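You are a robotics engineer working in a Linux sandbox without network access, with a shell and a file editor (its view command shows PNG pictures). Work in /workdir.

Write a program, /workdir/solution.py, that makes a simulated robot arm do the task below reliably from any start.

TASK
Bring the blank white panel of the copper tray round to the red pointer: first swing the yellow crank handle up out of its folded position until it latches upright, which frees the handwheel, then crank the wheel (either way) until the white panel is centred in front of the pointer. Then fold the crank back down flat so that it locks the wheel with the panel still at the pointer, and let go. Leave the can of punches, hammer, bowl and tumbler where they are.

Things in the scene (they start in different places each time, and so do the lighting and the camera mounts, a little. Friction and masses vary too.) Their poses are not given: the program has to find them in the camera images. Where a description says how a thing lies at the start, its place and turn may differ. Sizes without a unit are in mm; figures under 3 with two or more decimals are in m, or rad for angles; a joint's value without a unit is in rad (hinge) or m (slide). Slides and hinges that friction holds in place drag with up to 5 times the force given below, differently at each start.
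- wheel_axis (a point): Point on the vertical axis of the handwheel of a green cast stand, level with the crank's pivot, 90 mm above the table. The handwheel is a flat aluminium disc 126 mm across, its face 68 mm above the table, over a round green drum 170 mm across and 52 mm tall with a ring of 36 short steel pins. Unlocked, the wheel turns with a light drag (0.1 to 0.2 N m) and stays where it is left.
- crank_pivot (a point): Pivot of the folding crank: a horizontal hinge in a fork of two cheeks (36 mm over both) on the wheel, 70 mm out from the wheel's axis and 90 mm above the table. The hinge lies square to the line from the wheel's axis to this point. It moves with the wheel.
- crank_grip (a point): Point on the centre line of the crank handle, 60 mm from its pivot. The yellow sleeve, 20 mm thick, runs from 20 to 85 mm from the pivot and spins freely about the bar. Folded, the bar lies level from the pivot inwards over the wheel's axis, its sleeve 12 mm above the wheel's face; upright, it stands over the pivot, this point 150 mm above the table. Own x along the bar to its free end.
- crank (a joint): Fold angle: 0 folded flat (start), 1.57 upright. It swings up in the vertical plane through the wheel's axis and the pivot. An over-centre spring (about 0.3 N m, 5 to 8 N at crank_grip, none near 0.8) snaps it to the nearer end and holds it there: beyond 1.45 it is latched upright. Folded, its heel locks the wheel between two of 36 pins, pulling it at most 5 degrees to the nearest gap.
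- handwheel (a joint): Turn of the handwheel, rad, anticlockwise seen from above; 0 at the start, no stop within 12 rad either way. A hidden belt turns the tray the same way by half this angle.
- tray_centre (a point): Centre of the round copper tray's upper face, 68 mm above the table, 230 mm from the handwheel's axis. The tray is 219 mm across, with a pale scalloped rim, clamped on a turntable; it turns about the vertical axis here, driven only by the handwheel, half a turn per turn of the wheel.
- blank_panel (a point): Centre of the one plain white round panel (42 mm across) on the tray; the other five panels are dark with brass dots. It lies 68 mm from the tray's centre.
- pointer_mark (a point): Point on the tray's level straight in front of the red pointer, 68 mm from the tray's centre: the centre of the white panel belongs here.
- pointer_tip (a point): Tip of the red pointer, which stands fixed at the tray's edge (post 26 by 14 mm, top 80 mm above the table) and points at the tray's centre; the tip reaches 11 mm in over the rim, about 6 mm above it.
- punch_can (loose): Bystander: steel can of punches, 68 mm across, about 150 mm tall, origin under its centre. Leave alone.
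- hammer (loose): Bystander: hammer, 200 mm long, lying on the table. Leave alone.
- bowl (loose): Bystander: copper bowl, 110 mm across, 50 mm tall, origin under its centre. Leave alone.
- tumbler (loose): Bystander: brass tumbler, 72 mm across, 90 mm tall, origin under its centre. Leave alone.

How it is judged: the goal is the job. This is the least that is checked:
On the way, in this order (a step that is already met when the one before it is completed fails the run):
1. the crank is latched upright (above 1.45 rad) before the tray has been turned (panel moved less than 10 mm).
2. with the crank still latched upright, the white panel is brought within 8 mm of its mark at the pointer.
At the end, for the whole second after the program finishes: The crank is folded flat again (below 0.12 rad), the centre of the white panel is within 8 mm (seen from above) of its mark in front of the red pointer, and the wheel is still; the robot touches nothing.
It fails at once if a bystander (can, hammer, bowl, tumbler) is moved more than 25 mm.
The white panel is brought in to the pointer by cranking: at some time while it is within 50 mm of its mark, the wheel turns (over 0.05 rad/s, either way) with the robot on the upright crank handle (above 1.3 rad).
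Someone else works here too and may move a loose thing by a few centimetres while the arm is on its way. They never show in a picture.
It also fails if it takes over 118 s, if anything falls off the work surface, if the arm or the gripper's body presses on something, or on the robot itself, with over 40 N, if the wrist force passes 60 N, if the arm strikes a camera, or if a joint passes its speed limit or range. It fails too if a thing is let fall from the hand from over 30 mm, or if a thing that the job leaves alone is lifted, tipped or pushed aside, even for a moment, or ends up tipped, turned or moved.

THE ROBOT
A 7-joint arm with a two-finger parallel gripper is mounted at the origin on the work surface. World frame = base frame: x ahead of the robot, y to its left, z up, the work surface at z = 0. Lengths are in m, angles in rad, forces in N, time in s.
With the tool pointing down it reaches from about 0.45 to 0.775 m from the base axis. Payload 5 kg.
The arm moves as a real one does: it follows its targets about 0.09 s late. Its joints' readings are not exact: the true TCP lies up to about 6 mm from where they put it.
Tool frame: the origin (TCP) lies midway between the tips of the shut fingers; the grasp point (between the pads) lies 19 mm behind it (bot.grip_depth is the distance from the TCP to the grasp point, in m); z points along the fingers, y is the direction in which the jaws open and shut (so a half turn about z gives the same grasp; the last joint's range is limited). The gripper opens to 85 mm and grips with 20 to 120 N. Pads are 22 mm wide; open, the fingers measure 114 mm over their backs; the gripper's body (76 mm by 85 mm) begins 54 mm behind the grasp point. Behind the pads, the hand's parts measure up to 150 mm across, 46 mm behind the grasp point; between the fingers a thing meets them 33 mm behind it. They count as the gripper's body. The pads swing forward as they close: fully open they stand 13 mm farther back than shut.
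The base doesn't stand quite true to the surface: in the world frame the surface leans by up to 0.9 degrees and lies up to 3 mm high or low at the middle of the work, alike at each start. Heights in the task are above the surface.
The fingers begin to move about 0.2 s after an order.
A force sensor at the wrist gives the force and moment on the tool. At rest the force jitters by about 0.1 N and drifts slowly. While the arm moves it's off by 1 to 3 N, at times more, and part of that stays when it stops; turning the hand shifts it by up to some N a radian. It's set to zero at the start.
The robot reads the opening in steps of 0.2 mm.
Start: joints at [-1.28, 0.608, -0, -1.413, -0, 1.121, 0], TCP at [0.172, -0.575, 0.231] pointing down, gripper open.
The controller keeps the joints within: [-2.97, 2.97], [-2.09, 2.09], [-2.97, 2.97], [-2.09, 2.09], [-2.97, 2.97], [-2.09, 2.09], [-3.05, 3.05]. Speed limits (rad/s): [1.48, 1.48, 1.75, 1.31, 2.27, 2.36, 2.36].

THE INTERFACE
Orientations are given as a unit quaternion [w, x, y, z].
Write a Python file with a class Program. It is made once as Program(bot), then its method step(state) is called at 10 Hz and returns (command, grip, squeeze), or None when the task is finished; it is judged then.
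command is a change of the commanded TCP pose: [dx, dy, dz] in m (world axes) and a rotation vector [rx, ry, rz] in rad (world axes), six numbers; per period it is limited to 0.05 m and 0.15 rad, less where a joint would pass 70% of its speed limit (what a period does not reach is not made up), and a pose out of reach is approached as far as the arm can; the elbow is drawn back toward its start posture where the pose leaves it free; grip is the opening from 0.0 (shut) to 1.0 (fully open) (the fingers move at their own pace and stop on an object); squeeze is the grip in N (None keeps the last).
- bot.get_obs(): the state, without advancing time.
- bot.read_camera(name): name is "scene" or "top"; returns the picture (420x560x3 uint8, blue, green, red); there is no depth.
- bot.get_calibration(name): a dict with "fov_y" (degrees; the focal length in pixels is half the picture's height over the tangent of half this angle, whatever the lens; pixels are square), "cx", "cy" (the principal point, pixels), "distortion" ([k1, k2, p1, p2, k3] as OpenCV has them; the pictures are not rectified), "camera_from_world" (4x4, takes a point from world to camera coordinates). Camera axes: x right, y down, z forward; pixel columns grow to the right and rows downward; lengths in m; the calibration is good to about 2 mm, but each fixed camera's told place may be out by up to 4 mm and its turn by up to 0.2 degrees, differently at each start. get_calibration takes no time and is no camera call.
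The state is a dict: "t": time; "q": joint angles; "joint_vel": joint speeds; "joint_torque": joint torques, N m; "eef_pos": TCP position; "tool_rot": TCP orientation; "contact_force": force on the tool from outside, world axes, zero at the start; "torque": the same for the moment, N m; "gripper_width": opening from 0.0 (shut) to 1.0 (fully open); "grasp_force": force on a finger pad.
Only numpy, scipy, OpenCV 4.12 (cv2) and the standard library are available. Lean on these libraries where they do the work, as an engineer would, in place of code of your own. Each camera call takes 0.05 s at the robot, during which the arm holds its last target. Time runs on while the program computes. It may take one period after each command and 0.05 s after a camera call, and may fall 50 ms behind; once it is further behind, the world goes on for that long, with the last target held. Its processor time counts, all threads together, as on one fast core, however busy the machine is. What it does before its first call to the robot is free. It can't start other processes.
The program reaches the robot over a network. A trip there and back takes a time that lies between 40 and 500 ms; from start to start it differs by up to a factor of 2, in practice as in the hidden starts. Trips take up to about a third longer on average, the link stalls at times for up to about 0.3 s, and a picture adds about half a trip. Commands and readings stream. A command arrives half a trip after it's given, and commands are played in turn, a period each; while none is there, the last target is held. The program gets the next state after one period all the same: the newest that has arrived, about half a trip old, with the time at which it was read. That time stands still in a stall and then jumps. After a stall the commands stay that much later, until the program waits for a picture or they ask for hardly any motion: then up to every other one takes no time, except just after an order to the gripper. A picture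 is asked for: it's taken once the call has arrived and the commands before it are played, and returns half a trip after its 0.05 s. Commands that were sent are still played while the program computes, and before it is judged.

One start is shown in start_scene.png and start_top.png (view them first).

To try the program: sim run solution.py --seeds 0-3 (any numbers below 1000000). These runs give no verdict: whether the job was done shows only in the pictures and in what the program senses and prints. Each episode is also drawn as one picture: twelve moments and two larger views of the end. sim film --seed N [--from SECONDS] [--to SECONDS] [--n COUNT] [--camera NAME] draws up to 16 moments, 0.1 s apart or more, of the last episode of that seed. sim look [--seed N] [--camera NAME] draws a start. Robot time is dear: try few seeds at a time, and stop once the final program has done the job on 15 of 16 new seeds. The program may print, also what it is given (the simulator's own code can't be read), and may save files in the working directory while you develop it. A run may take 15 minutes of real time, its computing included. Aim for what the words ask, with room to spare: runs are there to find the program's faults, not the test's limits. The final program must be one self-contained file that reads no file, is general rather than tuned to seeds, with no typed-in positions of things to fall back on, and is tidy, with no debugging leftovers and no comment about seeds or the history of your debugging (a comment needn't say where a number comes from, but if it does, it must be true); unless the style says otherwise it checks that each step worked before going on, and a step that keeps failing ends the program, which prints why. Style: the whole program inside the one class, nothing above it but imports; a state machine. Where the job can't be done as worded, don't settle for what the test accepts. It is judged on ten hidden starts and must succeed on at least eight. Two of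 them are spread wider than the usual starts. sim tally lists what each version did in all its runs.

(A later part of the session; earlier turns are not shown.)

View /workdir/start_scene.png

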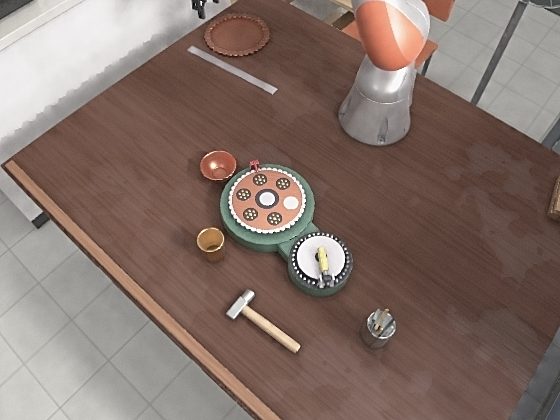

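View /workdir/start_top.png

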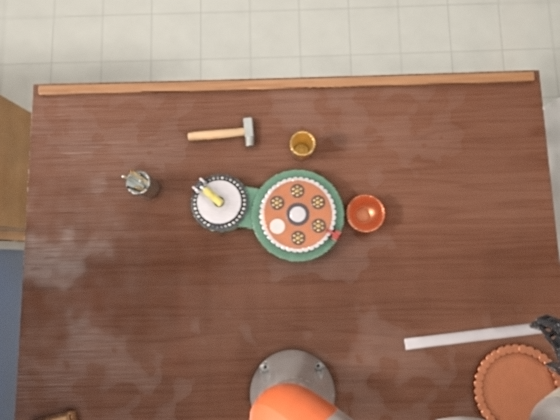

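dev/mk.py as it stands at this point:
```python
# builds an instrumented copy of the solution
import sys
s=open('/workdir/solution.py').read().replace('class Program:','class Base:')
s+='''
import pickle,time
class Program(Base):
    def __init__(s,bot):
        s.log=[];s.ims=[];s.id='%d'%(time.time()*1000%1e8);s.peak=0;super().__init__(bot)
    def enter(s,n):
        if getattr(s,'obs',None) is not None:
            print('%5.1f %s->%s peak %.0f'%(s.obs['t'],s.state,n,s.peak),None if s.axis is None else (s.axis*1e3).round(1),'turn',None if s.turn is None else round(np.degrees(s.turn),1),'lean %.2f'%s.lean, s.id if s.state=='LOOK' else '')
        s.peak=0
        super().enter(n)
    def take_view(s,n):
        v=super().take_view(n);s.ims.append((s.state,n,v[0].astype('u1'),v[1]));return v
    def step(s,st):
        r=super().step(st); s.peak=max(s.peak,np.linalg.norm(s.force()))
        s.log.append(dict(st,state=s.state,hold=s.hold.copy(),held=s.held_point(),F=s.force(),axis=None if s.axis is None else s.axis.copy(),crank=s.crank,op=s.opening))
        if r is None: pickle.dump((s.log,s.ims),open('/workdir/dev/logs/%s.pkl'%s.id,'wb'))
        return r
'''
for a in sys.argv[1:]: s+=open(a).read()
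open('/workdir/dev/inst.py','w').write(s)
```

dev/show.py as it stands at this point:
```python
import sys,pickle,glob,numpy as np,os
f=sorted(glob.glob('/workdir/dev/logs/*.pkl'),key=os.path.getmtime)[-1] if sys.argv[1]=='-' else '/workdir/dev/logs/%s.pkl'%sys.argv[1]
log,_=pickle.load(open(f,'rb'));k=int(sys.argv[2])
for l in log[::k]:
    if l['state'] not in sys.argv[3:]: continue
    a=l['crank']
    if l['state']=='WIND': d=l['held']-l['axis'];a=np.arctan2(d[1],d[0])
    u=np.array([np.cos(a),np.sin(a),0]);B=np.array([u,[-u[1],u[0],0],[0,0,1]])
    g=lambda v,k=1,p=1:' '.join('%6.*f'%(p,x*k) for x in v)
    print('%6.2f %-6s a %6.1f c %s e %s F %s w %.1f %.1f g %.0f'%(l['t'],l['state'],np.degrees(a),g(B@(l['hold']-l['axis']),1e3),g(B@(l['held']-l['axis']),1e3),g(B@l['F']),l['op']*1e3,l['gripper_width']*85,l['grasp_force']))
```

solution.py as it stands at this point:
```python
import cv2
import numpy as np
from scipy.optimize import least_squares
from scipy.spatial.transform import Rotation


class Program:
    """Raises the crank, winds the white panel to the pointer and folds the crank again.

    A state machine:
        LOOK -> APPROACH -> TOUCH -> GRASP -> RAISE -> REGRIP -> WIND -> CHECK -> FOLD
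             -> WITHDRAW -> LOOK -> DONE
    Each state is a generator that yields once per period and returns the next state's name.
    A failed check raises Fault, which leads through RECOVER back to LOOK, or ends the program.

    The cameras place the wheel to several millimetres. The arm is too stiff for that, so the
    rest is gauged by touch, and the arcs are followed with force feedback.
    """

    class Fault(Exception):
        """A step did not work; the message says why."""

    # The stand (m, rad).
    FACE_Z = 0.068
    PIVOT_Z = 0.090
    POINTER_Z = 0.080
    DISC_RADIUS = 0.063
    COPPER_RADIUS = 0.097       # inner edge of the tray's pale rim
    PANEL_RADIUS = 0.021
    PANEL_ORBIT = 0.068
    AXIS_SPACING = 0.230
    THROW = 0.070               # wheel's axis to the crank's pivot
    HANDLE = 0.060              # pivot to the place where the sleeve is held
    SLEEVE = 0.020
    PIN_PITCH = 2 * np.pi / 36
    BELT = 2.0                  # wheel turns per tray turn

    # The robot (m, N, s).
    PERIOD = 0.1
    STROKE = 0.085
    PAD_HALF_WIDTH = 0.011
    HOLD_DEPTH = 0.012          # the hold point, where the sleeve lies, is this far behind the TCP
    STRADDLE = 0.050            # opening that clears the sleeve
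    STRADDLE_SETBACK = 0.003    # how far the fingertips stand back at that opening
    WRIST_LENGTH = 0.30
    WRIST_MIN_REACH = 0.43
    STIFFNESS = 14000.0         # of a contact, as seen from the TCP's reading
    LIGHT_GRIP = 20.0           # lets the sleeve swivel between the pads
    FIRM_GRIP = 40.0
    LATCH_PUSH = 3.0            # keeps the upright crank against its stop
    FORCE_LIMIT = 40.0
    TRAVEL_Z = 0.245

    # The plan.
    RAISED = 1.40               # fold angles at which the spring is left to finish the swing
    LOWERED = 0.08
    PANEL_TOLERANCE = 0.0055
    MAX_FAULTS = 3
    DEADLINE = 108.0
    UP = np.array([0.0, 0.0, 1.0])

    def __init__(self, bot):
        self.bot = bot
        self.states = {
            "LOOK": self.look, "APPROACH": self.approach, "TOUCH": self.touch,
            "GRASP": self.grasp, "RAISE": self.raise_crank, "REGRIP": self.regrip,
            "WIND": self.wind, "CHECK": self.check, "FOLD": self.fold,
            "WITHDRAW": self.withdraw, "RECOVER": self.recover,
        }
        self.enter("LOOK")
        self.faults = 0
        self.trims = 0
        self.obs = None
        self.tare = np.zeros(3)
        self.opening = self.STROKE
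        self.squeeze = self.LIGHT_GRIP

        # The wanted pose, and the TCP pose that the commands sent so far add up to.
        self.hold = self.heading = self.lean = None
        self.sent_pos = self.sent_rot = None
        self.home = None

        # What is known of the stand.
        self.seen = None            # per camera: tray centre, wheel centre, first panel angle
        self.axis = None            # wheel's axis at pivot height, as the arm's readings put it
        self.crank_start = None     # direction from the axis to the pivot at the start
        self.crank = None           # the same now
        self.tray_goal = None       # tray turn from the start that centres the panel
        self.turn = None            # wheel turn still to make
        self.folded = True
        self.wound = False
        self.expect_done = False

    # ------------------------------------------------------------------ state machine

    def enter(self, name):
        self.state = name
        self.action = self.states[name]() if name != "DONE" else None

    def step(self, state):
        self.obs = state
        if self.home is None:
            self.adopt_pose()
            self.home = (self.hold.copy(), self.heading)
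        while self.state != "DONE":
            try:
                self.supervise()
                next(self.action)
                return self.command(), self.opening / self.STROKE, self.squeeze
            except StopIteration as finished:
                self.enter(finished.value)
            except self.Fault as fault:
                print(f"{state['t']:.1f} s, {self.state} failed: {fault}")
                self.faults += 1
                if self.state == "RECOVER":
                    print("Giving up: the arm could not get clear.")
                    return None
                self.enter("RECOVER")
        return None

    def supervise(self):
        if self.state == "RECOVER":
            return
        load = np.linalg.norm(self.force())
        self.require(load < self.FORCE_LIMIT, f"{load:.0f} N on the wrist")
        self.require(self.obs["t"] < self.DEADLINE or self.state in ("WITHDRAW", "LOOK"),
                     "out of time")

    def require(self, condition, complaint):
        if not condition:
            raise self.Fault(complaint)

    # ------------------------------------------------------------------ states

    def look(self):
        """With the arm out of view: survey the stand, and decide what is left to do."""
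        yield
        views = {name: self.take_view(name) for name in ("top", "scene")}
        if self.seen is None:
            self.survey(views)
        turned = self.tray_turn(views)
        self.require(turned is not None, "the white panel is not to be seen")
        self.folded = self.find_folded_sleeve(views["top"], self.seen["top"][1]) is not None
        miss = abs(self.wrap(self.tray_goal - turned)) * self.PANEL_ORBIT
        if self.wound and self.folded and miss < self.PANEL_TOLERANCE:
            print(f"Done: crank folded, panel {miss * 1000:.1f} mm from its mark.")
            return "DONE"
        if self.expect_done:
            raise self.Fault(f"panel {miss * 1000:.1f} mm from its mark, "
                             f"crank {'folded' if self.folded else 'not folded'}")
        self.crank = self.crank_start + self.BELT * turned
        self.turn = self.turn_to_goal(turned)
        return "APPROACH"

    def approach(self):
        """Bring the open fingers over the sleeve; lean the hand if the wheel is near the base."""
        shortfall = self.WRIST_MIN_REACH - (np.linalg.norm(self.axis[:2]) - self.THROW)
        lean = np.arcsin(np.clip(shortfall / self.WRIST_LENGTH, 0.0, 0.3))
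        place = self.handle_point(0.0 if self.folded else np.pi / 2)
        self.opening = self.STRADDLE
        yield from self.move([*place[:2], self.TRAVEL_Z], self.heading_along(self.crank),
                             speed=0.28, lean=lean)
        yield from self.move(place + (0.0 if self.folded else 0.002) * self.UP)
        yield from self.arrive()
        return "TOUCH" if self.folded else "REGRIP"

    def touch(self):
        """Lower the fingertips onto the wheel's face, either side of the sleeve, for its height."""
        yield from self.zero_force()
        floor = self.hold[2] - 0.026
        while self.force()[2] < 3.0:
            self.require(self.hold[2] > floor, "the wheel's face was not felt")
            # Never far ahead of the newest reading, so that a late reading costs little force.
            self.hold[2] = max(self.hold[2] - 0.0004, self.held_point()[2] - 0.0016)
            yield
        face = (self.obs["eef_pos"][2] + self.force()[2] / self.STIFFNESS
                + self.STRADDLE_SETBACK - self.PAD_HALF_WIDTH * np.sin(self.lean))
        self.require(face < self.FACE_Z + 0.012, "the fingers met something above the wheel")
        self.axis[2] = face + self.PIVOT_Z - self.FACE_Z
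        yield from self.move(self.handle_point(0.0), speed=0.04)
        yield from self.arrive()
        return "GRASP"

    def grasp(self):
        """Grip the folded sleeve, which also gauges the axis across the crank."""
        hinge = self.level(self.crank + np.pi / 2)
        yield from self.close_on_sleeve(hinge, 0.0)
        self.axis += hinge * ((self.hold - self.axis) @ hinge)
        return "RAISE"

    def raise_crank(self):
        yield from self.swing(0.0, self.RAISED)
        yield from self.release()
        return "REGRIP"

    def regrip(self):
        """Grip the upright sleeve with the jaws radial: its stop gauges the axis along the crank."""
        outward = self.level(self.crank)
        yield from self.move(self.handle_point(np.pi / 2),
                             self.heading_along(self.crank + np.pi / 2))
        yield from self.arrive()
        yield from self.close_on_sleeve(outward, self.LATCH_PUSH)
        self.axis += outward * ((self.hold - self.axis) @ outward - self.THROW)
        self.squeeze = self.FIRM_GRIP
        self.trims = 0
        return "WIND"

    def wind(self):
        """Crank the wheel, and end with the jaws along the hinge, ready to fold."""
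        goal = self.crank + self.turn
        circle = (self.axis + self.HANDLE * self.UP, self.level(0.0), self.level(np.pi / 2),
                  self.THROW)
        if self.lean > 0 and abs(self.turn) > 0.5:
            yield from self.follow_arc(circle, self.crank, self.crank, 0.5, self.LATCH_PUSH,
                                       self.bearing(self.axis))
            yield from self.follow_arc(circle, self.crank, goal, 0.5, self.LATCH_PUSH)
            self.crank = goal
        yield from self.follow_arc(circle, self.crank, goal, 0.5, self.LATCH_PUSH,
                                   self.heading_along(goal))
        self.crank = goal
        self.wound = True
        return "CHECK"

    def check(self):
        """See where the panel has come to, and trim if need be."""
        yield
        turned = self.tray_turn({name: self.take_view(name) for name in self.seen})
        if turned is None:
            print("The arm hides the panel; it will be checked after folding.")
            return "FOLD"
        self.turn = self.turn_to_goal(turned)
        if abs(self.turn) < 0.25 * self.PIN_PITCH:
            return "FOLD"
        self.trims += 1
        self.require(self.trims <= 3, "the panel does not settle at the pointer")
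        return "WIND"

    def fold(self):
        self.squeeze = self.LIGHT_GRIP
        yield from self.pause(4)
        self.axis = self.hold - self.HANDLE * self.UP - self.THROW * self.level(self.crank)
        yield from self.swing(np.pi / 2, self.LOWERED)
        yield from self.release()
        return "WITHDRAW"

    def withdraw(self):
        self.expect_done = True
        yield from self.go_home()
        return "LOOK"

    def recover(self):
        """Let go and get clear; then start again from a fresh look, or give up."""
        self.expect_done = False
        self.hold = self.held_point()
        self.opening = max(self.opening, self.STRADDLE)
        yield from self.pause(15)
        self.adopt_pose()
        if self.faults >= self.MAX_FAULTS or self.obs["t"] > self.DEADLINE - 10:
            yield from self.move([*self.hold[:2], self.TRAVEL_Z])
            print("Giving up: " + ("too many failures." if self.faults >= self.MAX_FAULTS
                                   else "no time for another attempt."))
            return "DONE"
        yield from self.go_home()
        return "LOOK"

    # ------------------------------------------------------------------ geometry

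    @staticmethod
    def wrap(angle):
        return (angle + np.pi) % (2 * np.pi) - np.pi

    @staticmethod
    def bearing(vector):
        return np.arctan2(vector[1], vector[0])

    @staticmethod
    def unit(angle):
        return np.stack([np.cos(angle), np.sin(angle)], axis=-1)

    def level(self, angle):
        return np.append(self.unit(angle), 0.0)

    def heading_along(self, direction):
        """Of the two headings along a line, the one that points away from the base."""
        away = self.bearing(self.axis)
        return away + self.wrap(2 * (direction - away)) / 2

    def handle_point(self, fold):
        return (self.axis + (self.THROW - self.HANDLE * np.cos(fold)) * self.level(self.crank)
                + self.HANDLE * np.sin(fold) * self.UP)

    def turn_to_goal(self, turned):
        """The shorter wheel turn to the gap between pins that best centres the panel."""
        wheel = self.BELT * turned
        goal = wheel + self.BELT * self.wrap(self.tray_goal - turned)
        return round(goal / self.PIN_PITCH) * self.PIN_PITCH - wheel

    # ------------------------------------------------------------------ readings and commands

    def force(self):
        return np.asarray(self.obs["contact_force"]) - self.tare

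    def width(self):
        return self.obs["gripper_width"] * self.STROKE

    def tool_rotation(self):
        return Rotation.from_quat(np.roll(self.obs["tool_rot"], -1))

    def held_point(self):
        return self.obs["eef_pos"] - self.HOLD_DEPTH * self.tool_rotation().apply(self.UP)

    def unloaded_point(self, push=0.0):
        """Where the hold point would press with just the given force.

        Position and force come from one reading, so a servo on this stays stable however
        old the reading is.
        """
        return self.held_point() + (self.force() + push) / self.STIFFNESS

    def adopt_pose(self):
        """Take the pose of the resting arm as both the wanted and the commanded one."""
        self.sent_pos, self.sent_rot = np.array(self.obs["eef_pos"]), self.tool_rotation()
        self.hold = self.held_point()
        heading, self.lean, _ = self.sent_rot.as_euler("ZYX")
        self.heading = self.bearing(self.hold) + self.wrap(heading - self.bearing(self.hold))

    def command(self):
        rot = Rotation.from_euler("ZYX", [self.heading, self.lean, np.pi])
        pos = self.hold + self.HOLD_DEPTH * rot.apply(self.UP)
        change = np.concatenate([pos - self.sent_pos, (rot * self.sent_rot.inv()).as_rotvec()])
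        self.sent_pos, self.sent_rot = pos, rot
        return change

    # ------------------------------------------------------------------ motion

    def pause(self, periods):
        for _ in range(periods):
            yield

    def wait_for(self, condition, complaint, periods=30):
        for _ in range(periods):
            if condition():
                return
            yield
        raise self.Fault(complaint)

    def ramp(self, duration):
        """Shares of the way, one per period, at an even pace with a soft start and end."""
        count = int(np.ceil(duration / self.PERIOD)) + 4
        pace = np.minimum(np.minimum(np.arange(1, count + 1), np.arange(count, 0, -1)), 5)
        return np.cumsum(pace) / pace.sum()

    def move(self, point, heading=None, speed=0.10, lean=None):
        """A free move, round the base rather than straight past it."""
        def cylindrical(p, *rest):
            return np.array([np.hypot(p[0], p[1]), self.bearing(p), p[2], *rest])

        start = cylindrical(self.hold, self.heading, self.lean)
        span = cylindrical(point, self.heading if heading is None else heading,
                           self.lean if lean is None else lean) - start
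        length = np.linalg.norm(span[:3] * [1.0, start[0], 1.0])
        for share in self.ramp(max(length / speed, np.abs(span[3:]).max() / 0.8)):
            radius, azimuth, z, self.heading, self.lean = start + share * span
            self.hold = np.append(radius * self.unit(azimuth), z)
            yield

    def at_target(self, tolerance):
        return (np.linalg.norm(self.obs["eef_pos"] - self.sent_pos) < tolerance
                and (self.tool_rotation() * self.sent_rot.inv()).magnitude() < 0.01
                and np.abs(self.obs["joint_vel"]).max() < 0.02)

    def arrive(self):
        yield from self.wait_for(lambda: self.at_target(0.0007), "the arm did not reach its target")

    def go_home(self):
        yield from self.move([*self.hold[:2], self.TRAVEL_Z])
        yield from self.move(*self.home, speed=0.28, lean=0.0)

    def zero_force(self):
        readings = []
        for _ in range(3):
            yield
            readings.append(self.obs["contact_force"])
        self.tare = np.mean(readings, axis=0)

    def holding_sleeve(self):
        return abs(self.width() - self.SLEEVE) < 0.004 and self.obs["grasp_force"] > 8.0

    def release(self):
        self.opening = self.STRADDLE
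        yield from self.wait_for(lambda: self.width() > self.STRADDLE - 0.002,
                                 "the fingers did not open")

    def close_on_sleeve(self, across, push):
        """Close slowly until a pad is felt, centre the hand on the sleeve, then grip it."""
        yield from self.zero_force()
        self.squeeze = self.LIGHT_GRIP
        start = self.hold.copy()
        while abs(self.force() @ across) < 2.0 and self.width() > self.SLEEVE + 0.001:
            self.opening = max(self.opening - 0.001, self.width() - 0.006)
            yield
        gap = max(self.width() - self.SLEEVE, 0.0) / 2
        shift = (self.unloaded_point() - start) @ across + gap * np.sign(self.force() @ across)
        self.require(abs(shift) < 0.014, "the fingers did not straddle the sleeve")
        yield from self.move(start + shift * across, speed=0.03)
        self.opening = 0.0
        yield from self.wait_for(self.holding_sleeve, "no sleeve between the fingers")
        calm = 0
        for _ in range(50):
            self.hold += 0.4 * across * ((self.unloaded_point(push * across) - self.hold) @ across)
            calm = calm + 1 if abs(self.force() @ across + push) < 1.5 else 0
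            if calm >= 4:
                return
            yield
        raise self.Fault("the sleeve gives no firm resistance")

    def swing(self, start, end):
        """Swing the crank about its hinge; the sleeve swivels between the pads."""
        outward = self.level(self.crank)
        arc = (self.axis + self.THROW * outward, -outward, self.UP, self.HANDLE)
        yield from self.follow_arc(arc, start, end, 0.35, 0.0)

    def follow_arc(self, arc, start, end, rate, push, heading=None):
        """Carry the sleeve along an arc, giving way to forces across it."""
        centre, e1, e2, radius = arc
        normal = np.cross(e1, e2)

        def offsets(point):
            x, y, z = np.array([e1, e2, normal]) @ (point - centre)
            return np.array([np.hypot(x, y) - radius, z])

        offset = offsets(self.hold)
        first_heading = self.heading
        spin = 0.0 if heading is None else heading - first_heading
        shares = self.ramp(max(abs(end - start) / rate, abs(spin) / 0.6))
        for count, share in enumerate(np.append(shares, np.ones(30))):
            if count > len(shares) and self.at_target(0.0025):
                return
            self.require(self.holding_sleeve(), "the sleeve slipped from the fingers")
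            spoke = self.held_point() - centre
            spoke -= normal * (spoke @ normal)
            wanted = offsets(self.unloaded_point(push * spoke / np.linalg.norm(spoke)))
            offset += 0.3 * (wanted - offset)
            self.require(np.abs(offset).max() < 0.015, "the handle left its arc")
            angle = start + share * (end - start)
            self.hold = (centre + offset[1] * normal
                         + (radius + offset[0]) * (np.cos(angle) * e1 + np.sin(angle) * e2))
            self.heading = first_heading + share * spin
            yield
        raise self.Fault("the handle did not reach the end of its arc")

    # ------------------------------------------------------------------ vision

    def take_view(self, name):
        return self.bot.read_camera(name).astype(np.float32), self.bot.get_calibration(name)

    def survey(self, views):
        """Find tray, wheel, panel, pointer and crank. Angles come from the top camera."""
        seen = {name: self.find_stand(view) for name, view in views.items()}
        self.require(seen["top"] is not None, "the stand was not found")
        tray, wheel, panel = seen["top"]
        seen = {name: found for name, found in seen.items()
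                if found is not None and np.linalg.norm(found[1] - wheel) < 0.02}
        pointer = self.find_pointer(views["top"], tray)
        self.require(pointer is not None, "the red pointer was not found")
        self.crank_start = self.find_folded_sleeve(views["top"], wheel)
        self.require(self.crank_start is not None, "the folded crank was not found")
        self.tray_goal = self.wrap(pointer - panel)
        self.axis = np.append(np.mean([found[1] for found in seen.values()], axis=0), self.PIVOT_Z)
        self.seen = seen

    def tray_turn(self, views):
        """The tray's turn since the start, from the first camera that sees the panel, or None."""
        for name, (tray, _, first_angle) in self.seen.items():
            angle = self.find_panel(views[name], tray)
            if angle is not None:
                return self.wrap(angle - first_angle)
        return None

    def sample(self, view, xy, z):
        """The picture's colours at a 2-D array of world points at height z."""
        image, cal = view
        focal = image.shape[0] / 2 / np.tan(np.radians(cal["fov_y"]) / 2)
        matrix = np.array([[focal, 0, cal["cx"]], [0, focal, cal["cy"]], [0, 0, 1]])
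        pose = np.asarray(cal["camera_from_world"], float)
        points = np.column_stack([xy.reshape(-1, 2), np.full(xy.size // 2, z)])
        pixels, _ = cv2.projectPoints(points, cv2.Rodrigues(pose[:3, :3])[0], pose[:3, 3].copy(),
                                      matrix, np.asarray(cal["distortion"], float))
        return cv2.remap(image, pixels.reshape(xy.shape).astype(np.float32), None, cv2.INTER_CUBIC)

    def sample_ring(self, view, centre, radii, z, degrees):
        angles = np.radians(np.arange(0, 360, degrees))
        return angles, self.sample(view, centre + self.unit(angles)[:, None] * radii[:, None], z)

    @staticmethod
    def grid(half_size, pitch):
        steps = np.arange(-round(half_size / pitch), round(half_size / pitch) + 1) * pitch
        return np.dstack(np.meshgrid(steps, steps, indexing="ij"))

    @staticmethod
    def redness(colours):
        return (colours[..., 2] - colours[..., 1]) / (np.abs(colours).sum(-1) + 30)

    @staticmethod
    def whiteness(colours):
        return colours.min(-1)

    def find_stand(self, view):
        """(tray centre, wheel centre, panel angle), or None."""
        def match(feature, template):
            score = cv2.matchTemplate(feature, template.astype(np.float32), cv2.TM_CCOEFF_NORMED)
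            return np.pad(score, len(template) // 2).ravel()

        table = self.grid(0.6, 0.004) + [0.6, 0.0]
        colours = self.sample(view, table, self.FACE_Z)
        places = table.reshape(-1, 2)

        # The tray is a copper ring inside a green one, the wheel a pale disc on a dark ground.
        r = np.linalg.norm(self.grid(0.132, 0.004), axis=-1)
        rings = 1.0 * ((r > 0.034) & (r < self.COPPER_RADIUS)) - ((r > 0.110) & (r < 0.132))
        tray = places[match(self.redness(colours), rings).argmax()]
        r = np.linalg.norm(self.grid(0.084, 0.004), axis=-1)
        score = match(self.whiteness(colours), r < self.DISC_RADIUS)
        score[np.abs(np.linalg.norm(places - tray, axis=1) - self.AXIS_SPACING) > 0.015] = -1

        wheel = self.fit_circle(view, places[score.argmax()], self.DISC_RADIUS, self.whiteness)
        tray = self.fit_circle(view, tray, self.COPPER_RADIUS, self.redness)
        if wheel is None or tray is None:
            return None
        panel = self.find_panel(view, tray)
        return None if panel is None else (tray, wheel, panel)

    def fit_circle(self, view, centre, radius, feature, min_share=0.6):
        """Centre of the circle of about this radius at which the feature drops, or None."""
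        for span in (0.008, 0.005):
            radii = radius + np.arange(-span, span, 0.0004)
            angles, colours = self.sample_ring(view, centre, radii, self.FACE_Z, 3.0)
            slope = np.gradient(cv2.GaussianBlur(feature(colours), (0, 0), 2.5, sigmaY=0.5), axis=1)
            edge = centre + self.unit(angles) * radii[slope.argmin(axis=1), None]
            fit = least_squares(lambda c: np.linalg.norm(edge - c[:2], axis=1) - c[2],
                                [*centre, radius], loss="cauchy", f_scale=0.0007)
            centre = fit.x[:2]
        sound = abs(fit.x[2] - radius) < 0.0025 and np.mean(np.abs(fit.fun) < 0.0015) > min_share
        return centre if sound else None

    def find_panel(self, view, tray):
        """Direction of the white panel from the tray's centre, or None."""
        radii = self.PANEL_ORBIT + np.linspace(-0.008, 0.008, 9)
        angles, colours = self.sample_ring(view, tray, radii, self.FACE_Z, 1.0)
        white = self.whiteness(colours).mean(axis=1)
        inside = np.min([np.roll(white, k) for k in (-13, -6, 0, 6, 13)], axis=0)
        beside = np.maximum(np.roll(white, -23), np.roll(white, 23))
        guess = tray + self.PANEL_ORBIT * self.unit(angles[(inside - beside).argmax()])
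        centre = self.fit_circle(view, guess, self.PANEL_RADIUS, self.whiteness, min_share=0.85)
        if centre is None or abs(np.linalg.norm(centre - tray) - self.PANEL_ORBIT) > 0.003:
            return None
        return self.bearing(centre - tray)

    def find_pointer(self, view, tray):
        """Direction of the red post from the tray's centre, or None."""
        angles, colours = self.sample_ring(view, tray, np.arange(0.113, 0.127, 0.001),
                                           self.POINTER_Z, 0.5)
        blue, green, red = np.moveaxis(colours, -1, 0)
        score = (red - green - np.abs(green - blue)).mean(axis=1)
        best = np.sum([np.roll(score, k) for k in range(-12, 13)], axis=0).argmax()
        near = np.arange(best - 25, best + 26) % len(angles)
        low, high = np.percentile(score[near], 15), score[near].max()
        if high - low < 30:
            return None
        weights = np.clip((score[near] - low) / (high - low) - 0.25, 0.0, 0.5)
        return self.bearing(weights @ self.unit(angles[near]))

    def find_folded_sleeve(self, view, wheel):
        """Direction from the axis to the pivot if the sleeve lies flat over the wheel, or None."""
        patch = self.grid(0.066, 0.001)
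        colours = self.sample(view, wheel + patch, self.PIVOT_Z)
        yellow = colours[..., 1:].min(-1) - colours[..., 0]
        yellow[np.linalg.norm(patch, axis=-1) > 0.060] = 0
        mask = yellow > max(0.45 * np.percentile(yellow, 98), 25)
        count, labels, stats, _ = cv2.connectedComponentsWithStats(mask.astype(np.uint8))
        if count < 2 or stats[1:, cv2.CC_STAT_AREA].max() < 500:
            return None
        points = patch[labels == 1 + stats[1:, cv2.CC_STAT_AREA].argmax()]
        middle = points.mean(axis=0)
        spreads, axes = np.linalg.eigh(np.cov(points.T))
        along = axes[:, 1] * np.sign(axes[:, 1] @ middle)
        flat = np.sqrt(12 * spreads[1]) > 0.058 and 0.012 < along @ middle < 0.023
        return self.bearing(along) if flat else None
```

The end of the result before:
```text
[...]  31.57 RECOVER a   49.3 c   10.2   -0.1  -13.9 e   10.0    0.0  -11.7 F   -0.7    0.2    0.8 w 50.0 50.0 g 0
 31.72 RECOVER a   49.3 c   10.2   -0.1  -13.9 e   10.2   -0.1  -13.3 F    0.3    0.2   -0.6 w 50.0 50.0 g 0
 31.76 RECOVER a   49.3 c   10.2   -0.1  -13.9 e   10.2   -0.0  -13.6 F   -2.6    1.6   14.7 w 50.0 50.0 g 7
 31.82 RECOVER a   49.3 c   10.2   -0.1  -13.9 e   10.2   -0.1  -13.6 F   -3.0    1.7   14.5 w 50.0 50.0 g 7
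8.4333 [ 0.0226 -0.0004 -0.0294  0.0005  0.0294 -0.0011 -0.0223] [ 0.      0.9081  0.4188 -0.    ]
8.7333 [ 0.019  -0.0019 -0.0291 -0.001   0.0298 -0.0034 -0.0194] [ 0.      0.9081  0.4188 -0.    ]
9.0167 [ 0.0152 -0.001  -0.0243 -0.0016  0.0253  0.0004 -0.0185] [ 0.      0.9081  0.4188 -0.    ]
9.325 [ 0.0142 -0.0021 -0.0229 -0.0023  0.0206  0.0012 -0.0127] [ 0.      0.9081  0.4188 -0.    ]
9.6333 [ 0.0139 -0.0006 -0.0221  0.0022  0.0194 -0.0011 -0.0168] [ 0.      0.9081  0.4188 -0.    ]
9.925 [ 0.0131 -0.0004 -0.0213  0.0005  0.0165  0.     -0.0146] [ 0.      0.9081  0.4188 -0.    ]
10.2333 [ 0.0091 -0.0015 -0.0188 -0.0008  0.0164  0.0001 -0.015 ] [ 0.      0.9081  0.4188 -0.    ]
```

```bash
cd /workdir; python3 - <<'E'
s=open('/workdir/solution.py').read()
s=s.replace('''magnitude() < 0.01
                and np.abs(self.obs["joint_vel"]).max() < 0.02)''','''magnitude() < 0.01)''')
s=s.replace("self.at_target(0.0007)","self.at_target(0.0004)")
s=s.replace("self.at_target(0.0025)","self.at_target(0.0015)")
s=s.replace("self.held_point()[2] - 0.0016)","self.held_point()[2] - 0.0010)").replace("self.hold[2] - 0.0004","self.hold[2] - 0.0003")
s=s.replace("while self.force()[2] < 3.0","while self.force()[2] < 2.5")
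s=s.replace('''        face = (self.obs["eef_pos"][2] + self.force()[2] / self.STIFFNESS
                + self.STRADDLE_SETBACK - self.PAD_HALF_WIDTH * np.sin(self.lean))
''','''        self.hold[2] += 0.003
        face = (self.obs["eef_pos"][2] + self.STRADDLE_SETBACK
                - self.PAD_HALF_WIDTH * np.sin(self.lean))
''')
s=s.replace("self.move(place + (0.0 if self.folded else 0.002) * self.UP)","self.move(place)")
s=s.replace("floor = self.hold[2] - 0.026","floor = self.hold[2] - 0.025")
open('/workdir/solution.py','w').write(s)
E
python3 dev/mk.py; sim run dev/inst.py --seeds 0; python3 dev/show.py - 3 GRASP RAISE REGRIP WIND FOLD
```

```text
seed 0: ran (61.04 s, 0.14 s of it while the program computed)
  peaks (forces smoothed over 0.04 s; joint_speed as a share of its limit): {'wrist_N': 25.45, 'joint_speed': 0.31}
  printed:
      0.0 LOOK->APPROACH peak 0 [549.6 114.5  90. ] turn -320.0 lean 0.00 17221887
      7.1 APPROACH->TOUCH peak 5 [549.6 114.5  90. ] turn -320.0 lean 0.00 
     14.1 TOUCH->GRASP peak 25 [549.6 114.5  92.7] turn -320.0 lean 0.00 
     19.0 GRASP->RAISE peak 6 [550.3 113.9  92.7] turn -320.0 lean 0.00 
     24.4 RAISE->REGRIP peak 11 [550.3 113.9  92.7] turn -320.0 lean 0.00 
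     33.1 REGRIP->WIND peak 13 [549.6 113.   92.7] turn -320.0 lean 0.00 
     45.2 WIND->CHECK peak 7 [549.6 113.   92.7] turn -320.0 lean 0.00 
     45.3 CHECK->FOLD peak 4 [549.6 113.   92.7] turn -0.3 lean 0.00 
     52.7 FOLD->WITHDRAW peak 20 [549.6 112.9  93.2] turn -0.3 lean 0.00 
     58.6 WITHDRAW->LOOK peak 3 [549.6 112.9  93.2] turn -0.3 lean 0.00 
    Done: crank folded, panel 0.6 mm from its mark.
     58.7 LOOK->DONE peak 1 [549.6 112.9  93.2] turn -0.3 lean 0.00 17221887
seed 0 drawn, picture: /workdir/pics/film_15_0.png
1 run
 14.13 GRASP  a   49.5 c   10.0    0.0    0.0 e   10.0   -0.0   -0.1 F   -0.1    0.0   -0.1 w 50.0 50.0 g 0
 14.39 GRASP  a   49.5 c   10.0    0.0    0.0 e   10.0    0.0    0.0 F   -0.0    0.1   -0.1 w 49.0 50.0 g 0
 14.71 GRASP  a   49.5 c   10.0    0.0    0.0 e   10.0    0.0   -0.0 F   -0.0   -0.2   -0.0 w 46.0 50.0 g 0
 15.03 GRASP  a   49.5 c   10.0    0.0    0.0 e   10.0    0.0   -0.0 F   -0.1   -0.2    0.0 w 43.0 49.0 g 0
 15.31 GRASP  a   49.5 c   10.0    0.0    0.0 e   10.0    0.0   -0.0 F   -0.1    0.0   -0.0 w 40.1 46.1 g 0
 15.62 GRASP  a   49.5 c   10.0    0.0    0.0 e   10.0    0.0   -0.0 F   -0.2   -0.2    0.1 w 37.1 43.1 g 0
 15.92 GRASP  a   49.5 c   10.0    0.0    0.0 e   10.0    0.0   -0.0 F   -0.3   -0.1   -0.0 w 34.2 40.2 g 0
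 16.21 GRASP  a   49.5 c   10.0    0.0    0.0 e   10.0    0.0   -0.0 F   -0.2    0.1   -0.2 w 31.6 37.1 g 0
 16.52 GRASP  a   49.5 c   10.0    0.0    0.0 e   10.0    0.0    0.0 F    0.0    0.1    0.1 w 28.6 34.3 g 0
 16.77 GRASP  a   49.5 c   10.0    0.0    0.0 e   10.0    0.0   -0.0 F   -0.3   -0.1   -0.1 w 25.8 31.8 g 0
 17.09 GRASP  a   49.5 c   10.0    0.0    0.0 e   10.0    0.0   -0.0 F   -0.1   -0.1    0.1 w 22.8 28.6 g 0
 17.43 GRASP  a   49.5 c   10.0    0.0    0.0 e   10.0    0.0    0.0 F   -0.1   -0.2   -0.2 w 19.9 25.9 g 0
 17.72 GRASP  a   49.5 c   10.0    0.0    0.0 e   10.0    0.0   -0.0 F    0.0    0.4   -0.3 w 17.1 22.9 g 0
 18.02 GRASP  a   49.5 c   10.0   -0.3    0.0 e   10.0   -0.4    0.1 F   -0.4   -5.4   -0.1 w 16.1 20.0 g 2
 18.30 GRASP  a   49.5 c   10.0   -0.8    0.0 e   10.0   -0.5    0.1 F   -0.8   -6.0    0.8 w 16.1 19.2 g 21
 18.63 GRASP  a   49.5 c   10.0   -0.9    0.0 e    9.9   -0.7    0.1 F   -1.3   -2.7    1.3 w 0.0 19.2 g 22
 18.89 GRASP  a   49.5 c   10.0   -0.9    0.0 e   10.0   -0.9    0.1 F   -1.2   -0.9    2.3 w 0.0 19.2 g 22
 19.23 RAISE  a   49.5 c   10.0    0.0    2.5 e   10.0    0.0    0.0 F   -1.0    0.1    2.6 w 0.0 19.2 g 22
 19.48 RAISE  a   49.5 c   10.5    0.0    8.4 e    9.9    0.0    0.2 F    0.2   -0.0   -2.0 w 0.0 19.2 g 21
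 19.82 RAISE  a   49.5 c   11.8    0.0   14.5 e   10.0    0.1    4.0 F    2.3   -1.5  -11.1 w 0.0 19.2 g 20
 20.13 RAISE  a   49.5 c   13.7    0.0   20.6 e   10.7    0.1   10.3 F    0.5   -1.8  -10.6 w 0.0 19.2 g 20
 20.43 RAISE  a   49.5 c   16.1   -0.0   26.4 e   12.1    0.1   16.3 F   -0.9   -2.3  -10.4 w 0.0 19.2 g 20
 20.68 RAISE  a   49.5 c   19.1   -0.0   31.9 e   13.7    0.1   21.3 F   -1.6   -2.2  -10.2 w 0.0 19.2 g 20
 21.03 RAISE  a   49.5 c   22.7   -0.0   37.1 e   16.6    0.1   28.0 F   -2.6   -1.4   -9.3 w 0.0 19.2 g 21
 21.33 RAISE  a   49.5 c   26.8   -0.0   41.9 e   19.8    0.1   33.4 F   -3.3   -1.5   -7.9 w 0.0 19.2 g 21
 21.62 RAISE  a   49.5 c   31.4   -0.0   46.2 e   23.4    0.1   38.3 F   -4.2   -1.3   -6.9 w 0.0 19.2 g 21
 21.90 RAISE  a   49.5 c   36.4    0.0   50.1 e   27.3    0.1   42.7 F   -4.9   -0.9   -4.7 w 0.0 19.2 g 22
 22.15 RAISE  a   49.5 c   41.8    0.0   53.4 e   31.2    0.1   46.3 F   -5.1   -0.5   -3.7 w 0.0 19.2 g 22
 22.52 RAISE  a   49.5 c   47.5    0.0   56.1 e   37.4    0.1   50.9 F   -4.7   -0.5   -1.3 w 0.0 19.2 g 23
 22.83 RAISE  a   49.5 c   53.5    0.1   58.3 e   42.9    0.1   54.0 F   -4.5    0.0    1.0 w 0.0 19.2 g 24
 23.09 RAISE  a   49.5 c   58.4    0.1   59.6 e   47.9    0.1   56.4 F   -5.0   -0.2    1.9 w 0.0 19.2 g 25
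 23.43 RAISE  a   49.5 c   59.7    0.1   60.0 e   54.6    0.1   58.7 F   -4.6    0.2    3.1 w 0.0 19.2 g 27
 23.73 RAISE  a   49.5 c   59.6    0.1   60.0 e   58.6    0.2   59.7 F   -4.9   -0.1    3.1 w 50.0 19.2 g 29
 24.02 RAISE  a   49.5 c   59.6    0.1   60.0 e   59.2    0.2   59.9 F   -4.3   -0.5   -0.3 w 50.0 19.2 g 29
 24.33 RAISE  a   49.5 c   59.6    0.1   60.0 e   59.6    0.1   60.0 F   -0.2   -0.7   -0.0 w 50.0 39.8 g 0
 24.60 REGRIP a   49.5 c   60.3    0.1   60.0 e   59.6    0.1   60.0 F   -0.1   -0.6   -0.1 w 50.0 50.0 g 0
 24.93 REGRIP a   49.5 c   61.7    0.1   60.0 e   59.8    0.1   60.0 F    0.1    0.0   -0.2 w 50.0 50.0 g 0
 25.20 REGRIP a   49.5 c   63.3    0.1   60.0 e   60.7    0.1   60.0 F   -0.3   -0.2    0.3 w 50.0 50.0 g 0
 25.52 REGRIP a   49.5 c   64.8    0.0   60.0 e   62.3    0.1   60.0 F   -0.1   -0.4   -0.5 w 50.0 50.0 g 0
 25.78 REGRIP a   49.5 c   66.4    0.0   60.0 e   63.7    0.1   60.0 F    0.6    0.4    0.2 w 50.0 50.0 g 0
 26.11 REGRIP a   49.5 c   67.9    0.0   60.0 e   65.3    0.1   60.0 F    0.4   -0.4    0.4 w 50.0 50.0 g 0
 26.43 REGRIP a   49.5 c   69.4    0.0   60.0 e   66.7    0.0   60.0 F    0.1   -0.4   -0.0 w 50.0 50.0 g 0
 26.70 REGRIP a   49.5 c   70.0   -0.0   60.0 e   68.0    0.0   60.0 F    1.0    0.7   -0.1 w 50.0 50.0 g 0
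 26.92 REGRIP a   49.5 c   70.0   -0.0   60.0 e   69.1    0.0   60.0 F    1.1    0.3   -0.3 w 50.0 50.0 g 0
 27.32 REGRIP a   49.5 c   70.0   -0.0   60.0 e   70.0    0.0   60.0 F    1.6   -0.1    0.0 w 50.0 50.0 g 0
 27.56 REGRIP a   49.5 c   70.0   -0.0   60.0 e   70.0    0.0   60.0 F   -0.3   -0.2   -0.2 w 48.0 50.0 g 0
 27.90 REGRIP a   49.5 c   70.0   -0.0   60.0 e   70.0   -0.0   60.0 F   -0.4    0.0    0.0 w 45.0 50.0 g 0
 28.22 REGRIP a   49.5 c   70.0   -0.0   60.0 e   70.0    0.0   60.0 F   -0.2    0.2   -0.0 w 43.0 49.0 g 0
 28.42 REGRIP a   49.5 c   70.0   -0.0   60.0 e   70.0    0.0   60.0 F   -0.2    0.4    0.2 w 40.9 46.9 g 0
 28.82 REGRIP a   49.5 c   70.0   -0.0   60.0 e   70.0   -0.0   60.0 F   -0.4    0.3   -0.1 w 38.9 44.1 g 0
 29.10 REGRIP a   49.5 c   70.0   -0.0   60.0 e   70.0    0.0   60.0 F   -0.4    0.2    0.0 w 36.1 42.0 g 0
 29.41 REGRIP a   49.5 c   70.0   -0.0   60.0 e   70.0    0.0   60.0 F   -0.3   -0.1    0.2 w 34.4 40.4 g 0
 29.72 REGRIP a   49.5 c   70.0   -0.0   60.0 e   70.0    0.0   60.0 F   -0.4    0.0   -0.1 w 32.0 37.3 g 0
 29.99 REGRIP a   49.5 c   70.0   -0.0   60.0 e   70.0    0.0   60.0 F   -0.1    0.2   -0.2 w 29.1 35.1 g 0
 30.33 REGRIP a   49.5 c   70.0   -0.0   60.0 e   70.0    0.0   60.0 F   -0.3    0.2    0.1 w 27.5 33.1 g 0
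 30.62 REGRIP a   49.5 c   70.0   -0.0   60.0 e   70.0    0.0   60.0 F   -0.4    0.0   -0.1 w 24.5 30.2 g 0
 30.89 REGRIP a   49.5 c   70.0   -0.0   60.0 e   70.0    0.0   60.0 F   -0.3    0.1    0.1 w 23.2 29.2 g 0
 31.22 REGRIP a   49.5 c   70.0   -0.0   60.0 e   70.0    0.0   60.0 F   -0.2   -0.1    0.1 w 20.6 25.7 g 0
 31.53 REGRIP a   49.5 c   70.0   -0.0   60.0 e   70.0    0.0   60.0 F   -0.1   -0.2   -0.0 w 17.6 23.3 g 0
 31.77 REGRIP a   49.5 c   70.0   -0.0   60.0 e   70.0    0.0   60.0 F   -0.7   -0.2    0.5 w 16.6 22.6 g 0
 32.10 REGRIP a   49.5 c   69.2   -0.0   60.0 e   69.3   -0.1   60.0 F   -9.6    0.3    7.2 w 16.6 19.8 g 8
 32.36 REGRIP a   49.5 c   68.8   -0.0   60.0 e   69.3   -0.1   60.1 F   -9.9    0.1    8.4 w 0.0 19.4 g 21
 32.73 REGRIP a   49.5 c   68.8   -0.0   60.0 e   69.0   -0.1   60.1 F   -5.3    0.3    6.7 w 0.0 19.4 g 20
 33.00 REGRIP a   49.5 c   68.8   -0.0   60.0 e   68.8   -0.1   60.1 F   -1.9    0.2    4.7 w 0.0 19.4 g 20
 33.33 WIND   a   49.5 c   69.9   -4.1   60.3 e   69.9   -0.0   60.1 F   -2.4    0.5    4.6 w 0.0 19.4 g 20
 33.63 WIND   a   49.5 c   68.6  -13.8   60.5 e   70.0   -0.0   60.2 F   -2.8    0.8    6.3 w 0.0 19.0 g 47
 33.92 WIND   a   47.1 c   66.7  -21.1   60.4 e   69.9   -0.0   60.3 F   -1.5    2.1    1.5 w 0.0 19.0 g 46
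 34.20 WIND   a   40.5 c   66.1  -23.4   60.3 e   70.0    0.0   60.3 F    0.2    2.1   -2.9 w 0.0 19.0 g 45
 34.39 WIND   a   35.0 c   64.8  -27.0   60.1 e   70.0    0.0   60.3 F    0.7    2.3   -4.5 w 0.0 19.0 g 45
 34.83 WIND   a   22.4 c   66.7  -22.4   60.0 e   70.1   -0.0   60.2 F    1.9    2.6   -2.7 w 0.0 19.0 g 45
 35.13 WIND   a   13.8 c   66.8  -22.4   60.0 e   70.3   -0.0   60.1 F    1.7    1.5   -1.3 w 0.0 19.0 g 45
 35.38 WIND   a    6.6 c   66.4  -24.1   60.0 e   70.4    0.0   60.1 F    1.6    2.0   -1.0 w 0.0 19.0 g 45
 35.71 WIND   a   -2.6 c   66.8  -23.3   59.9 e   70.5    0.0   60.0 F    0.5    2.0   -2.2 w 0.0 19.0 g 45
 36.03 WIND   a  -11.9 c   67.1  -22.5   59.8 e   70.6    0.0   60.0 F    0.8    1.8   -2.8 w 0.0 19.0 g 45
 36.32 WIND   a  -20.0 c   67.0  -23.1   59.7 e   70.7    0.0   59.9 F    0.4    1.4   -3.1 w 0.0 19.0 g 45
 36.63 WIND   a  -29.1 c   67.2  -22.5   59.6 e   70.7   -0.0   59.8 F   -1.0    1.5   -2.9 w 0.0 19.0 g 45
 36.92 WIND   a  -37.2 c   67.0  -23.1   59.6 e   70.7   -0.0   59.7 F   -1.0    2.0   -2.2 w 0.0 19.0 g 45
 37.23 WIND   a  -46.0 c   67.1  -22.8   59.5 e   70.7    0.0   59.6 F   -0.9    1.0   -1.5 w 0.0 19.0 g 46
 37.48 WIND   a  -53.4 c   66.6  -24.2   59.5 e   70.6    0.0   59.5 F   -1.1    0.7   -2.1 w 0.0 19.0 g 46
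 37.83 WIND   a  -63.2 c   67.0  -22.7   59.4 e   70.6    0.0   59.5 F   -1.9    1.4   -2.6 w 0.0 19.0 g 45
 38.13 WIND   a  -72.0 c   67.1  -22.4   59.3 e   70.6    0.0   59.4 F   -1.4    0.7   -2.4 w 0.0 19.0 g 45
 38.38 WIND   a  -78.9 c   66.4  -24.4   59.3 e   70.5   -0.0   59.4 F   -0.7    1.1   -1.7 w 0.0 19.0 g 45
 38.72 WIND   a  -88.6 c   66.8  -23.0   59.3 e   70.5    0.0   59.4 F   -1.0    1.6   -1.5 w 0.0 19.0 g 45
 39.01 WIND   a  -97.0 c   66.7  -23.3   59.3 e   70.5   -0.0   59.3 F   -0.5    1.6   -1.1 w 0.0 19.0 g 46
 39.31 WIND   a -105.5 c   66.7  -23.3   59.2 e   70.4   -0.0   59.3 F   -0.9    1.6   -1.4 w 0.0 19.0 g 46
 39.59 WIND   a -113.6 c   66.5  -23.8   59.2 e   70.4   -0.0   59.3 F   -0.6    1.9   -0.8 w 0.0 19.0 g 46
 39.93 WIND   a -123.4 c   67.0  -22.5   59.3 e   70.4   -0.0   59.3 F    0.1    2.3    0.5 w 0.0 19.0 g 46
 40.18 WIND   a -130.5 c   66.4  -24.1   59.3 e   70.4    0.0   59.3 F    0.0    2.4    0.4 w 0.0 19.0 g 46
 40.50 WIND   a -139.6 c   66.6  -23.6   59.4 e   70.4   -0.0   59.3 F    0.6    2.9    0.8 w 0.0 19.0 g 46
 40.78 WIND   a -147.7 c   66.4  -24.1   59.4 e   70.4   -0.0   59.4 F    0.4    3.1    1.3 w 0.0 19.0 g 46
 41.11 WIND   a -157.0 c   66.7  -23.2   59.5 e   70.4   -0.0   59.5 F   -0.1    3.2    2.0 w 0.0 19.0 g 46
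 41.42 WIND   a -166.1 c   66.9  -22.6   59.6 e   70.4   -0.0   59.5 F   -1.2    3.2    1.0 w 0.0 19.0 g 46
 41.73 WIND   a -174.9 c   67.0  -22.4   59.6 e   70.4   -0.0   59.6 F   -0.6    3.5    1.5 w 0.0 19.0 g 46
 41.98 WIND   a  178.0 c   66.4  -24.0   59.7 e   70.4   -0.0   59.7 F   -1.1    4.0    1.4 w 0.0 19.0 g 46
 42.33 WIND   a  168.0 c   66.9  -22.3   59.8 e   70.4    0.0   59.7 F   -1.6    4.4    2.7 w 0.0 19.0 g 46
 42.58 WIND   a  160.8 c   66.3  -23.9   59.9 e   70.3   -0.0   59.8 F   -2.1    4.1    3.1 w 0.0 19.0 g 46
 42.89 WIND   a  152.0 c   66.3  -23.6   60.0 e   70.3   -0.0   59.9 F   -2.5    3.5    2.4 w 0.0 19.0 g 46
 43.16 WIND   a  144.4 c   65.8  -24.7   60.1 e   70.2    0.0   60.0 F   -2.8    3.4    2.4 w 0.0 19.0 g 46
 43.50 WIND   a  134.6 c   66.2  -23.3   60.2 e   70.2    0.0   60.0 F   -3.0    3.2    2.7 w 0.0 19.0 g 46
 43.83 WIND   a  125.1 c   66.5  -22.2   60.3 e   70.1    0.0   60.1 F   -3.1    3.4    3.2 w 0.0 19.0 g 46
 44.13 WIND   a  116.6 c   66.5  -22.2   60.3 e   70.1   -0.0   60.2 F   -2.9    3.3    2.5 w 0.0 19.0 g 46
 44.42 WIND   a  108.5 c   66.9  -20.8   60.4 e   70.0    0.0   60.2 F   -2.8    3.4    2.4 w 0.0 19.0 g 46
 44.70 WIND   a  100.4 c   68.8  -13.2   60.4 e   70.0   -0.0   60.3 F   -2.7    2.9    1.5 w 0.0 19.0 g 46
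 45.01 WIND   a   92.6 c   69.8   -3.8   60.4 e   69.9   -0.0   60.3 F   -3.7    2.2    1.9 w 0.0 19.0 g 46
 45.33 FOLD   a -270.5 c   69.9   -0.0   60.4 e   69.9    0.2   60.3 F   -3.0    2.4    0.9 w 0.0 19.0 g 46
 46.76 FOLD   a -270.5 c   69.9   -0.0   60.4 e   69.9    0.2   60.4 F   -1.8    2.4    0.1 w 0.0 19.0 g 46
 47.05 FOLD   a -270.5 c   67.5    0.2   59.9 e   70.0    0.2   59.9 F   -2.0    2.1   -0.2 w 0.0 19.0 g 46
 47.36 FOLD   a -270.5 c   61.7    0.3   59.3 e   69.6    0.2   59.9 F    3.6    1.4   -0.7 w 0.0 19.0 g 46
 47.66 FOLD   a -270.5 c   55.6    0.3   58.1 e   66.6    0.2   59.9 F   13.7    0.5   -0.0 w 0.0 19.0 g 46
 47.97 FOLD   a -270.5 c   49.6    0.3   56.5 e   60.4    0.2   59.2 F   14.4    0.9    6.6 w 0.0 19.0 g 46
 48.26 FOLD   a -270.5 c   43.7    0.3   54.4 e   54.4    0.1   58.0 F   11.6    2.2   11.6 w 0.0 19.0 g 47
 48.52 FOLD   a -270.5 c   38.1    0.2   51.6 e   49.0   -0.0   56.5 F   10.9    2.3   13.4 w 0.0 19.0 g 48
 48.88 FOLD   a -270.5 c   32.7    0.1   48.2 e   42.1   -0.1   53.7 F    9.2    2.3   16.2 w 0.0 19.0 g 48
 49.14 FOLD   a -270.5 c   27.6    0.0   44.4 e   37.0   -0.3   51.1 F    6.4    3.5   19.0 w 0.0 19.0 g 49
 49.42 FOLD   a -270.5 c   22.8   -0.1   40.1 e   31.7   -0.3   47.8 F    2.4    2.9   19.4 w 0.0 19.0 g 49
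 49.73 FOLD   a -270.5 c   18.5   -0.1   35.2 e   26.4   -0.4   43.8 F   -1.1    2.8   19.3 w 0.0 19.0 g 48
 50.08 FOLD   a -270.5 c   14.6   -0.1   30.0 e   20.7   -0.4   38.4 F   -4.8    3.1   18.2 w 0.0 19.0 g 48
 50.33 FOLD   a -270.5 c   11.2   -0.1   24.3 e   17.1   -0.4   34.2 F   -7.2    3.7   17.5 w 0.0 19.0 g 48
 50.67 FOLD   a -270.5 c    8.3   -0.1   18.3 e   12.6   -0.3   28.0 F   -9.2    3.2   15.2 w 0.0 19.0 g 47
 50.97 FOLD   a -270.5 c    6.0   -0.1   11.9 e    9.3   -0.3   22.2 F  -12.0    3.3   13.6 w 0.0 19.0 g 45
 51.20 FOLD   a -270.5 c    4.5   -0.1    6.6 e    7.3   -0.3   17.9 F  -13.2    1.5   11.5 w 0.0 19.0 g 44
 51.57 FOLD   a -270.5 c    3.5   -0.1    5.3 e    4.5   -0.2   10.0 F  -14.4    1.4    8.7 w 0.0 19.0 g 43
 51.86 FOLD   a -270.5 c    3.0   -0.1    5.4 e    3.3   -0.2    6.0 F  -13.2    1.1    6.6 w 50.0 19.0 g 42
 52.17 FOLD   a -270.5 c    3.0   -0.1    5.4 e    3.0   -0.2    5.5 F   -4.9    1.2    4.1 w 50.0 19.0 g 42
 52.42 FOLD   a -270.5 c    3.0   -0.1    5.4 e    3.0   -0.1    5.4 F   -2.1    0.7   -0.2 w 50.0 22.4 g 0
```

View /workdir/pics/film_15_0.png

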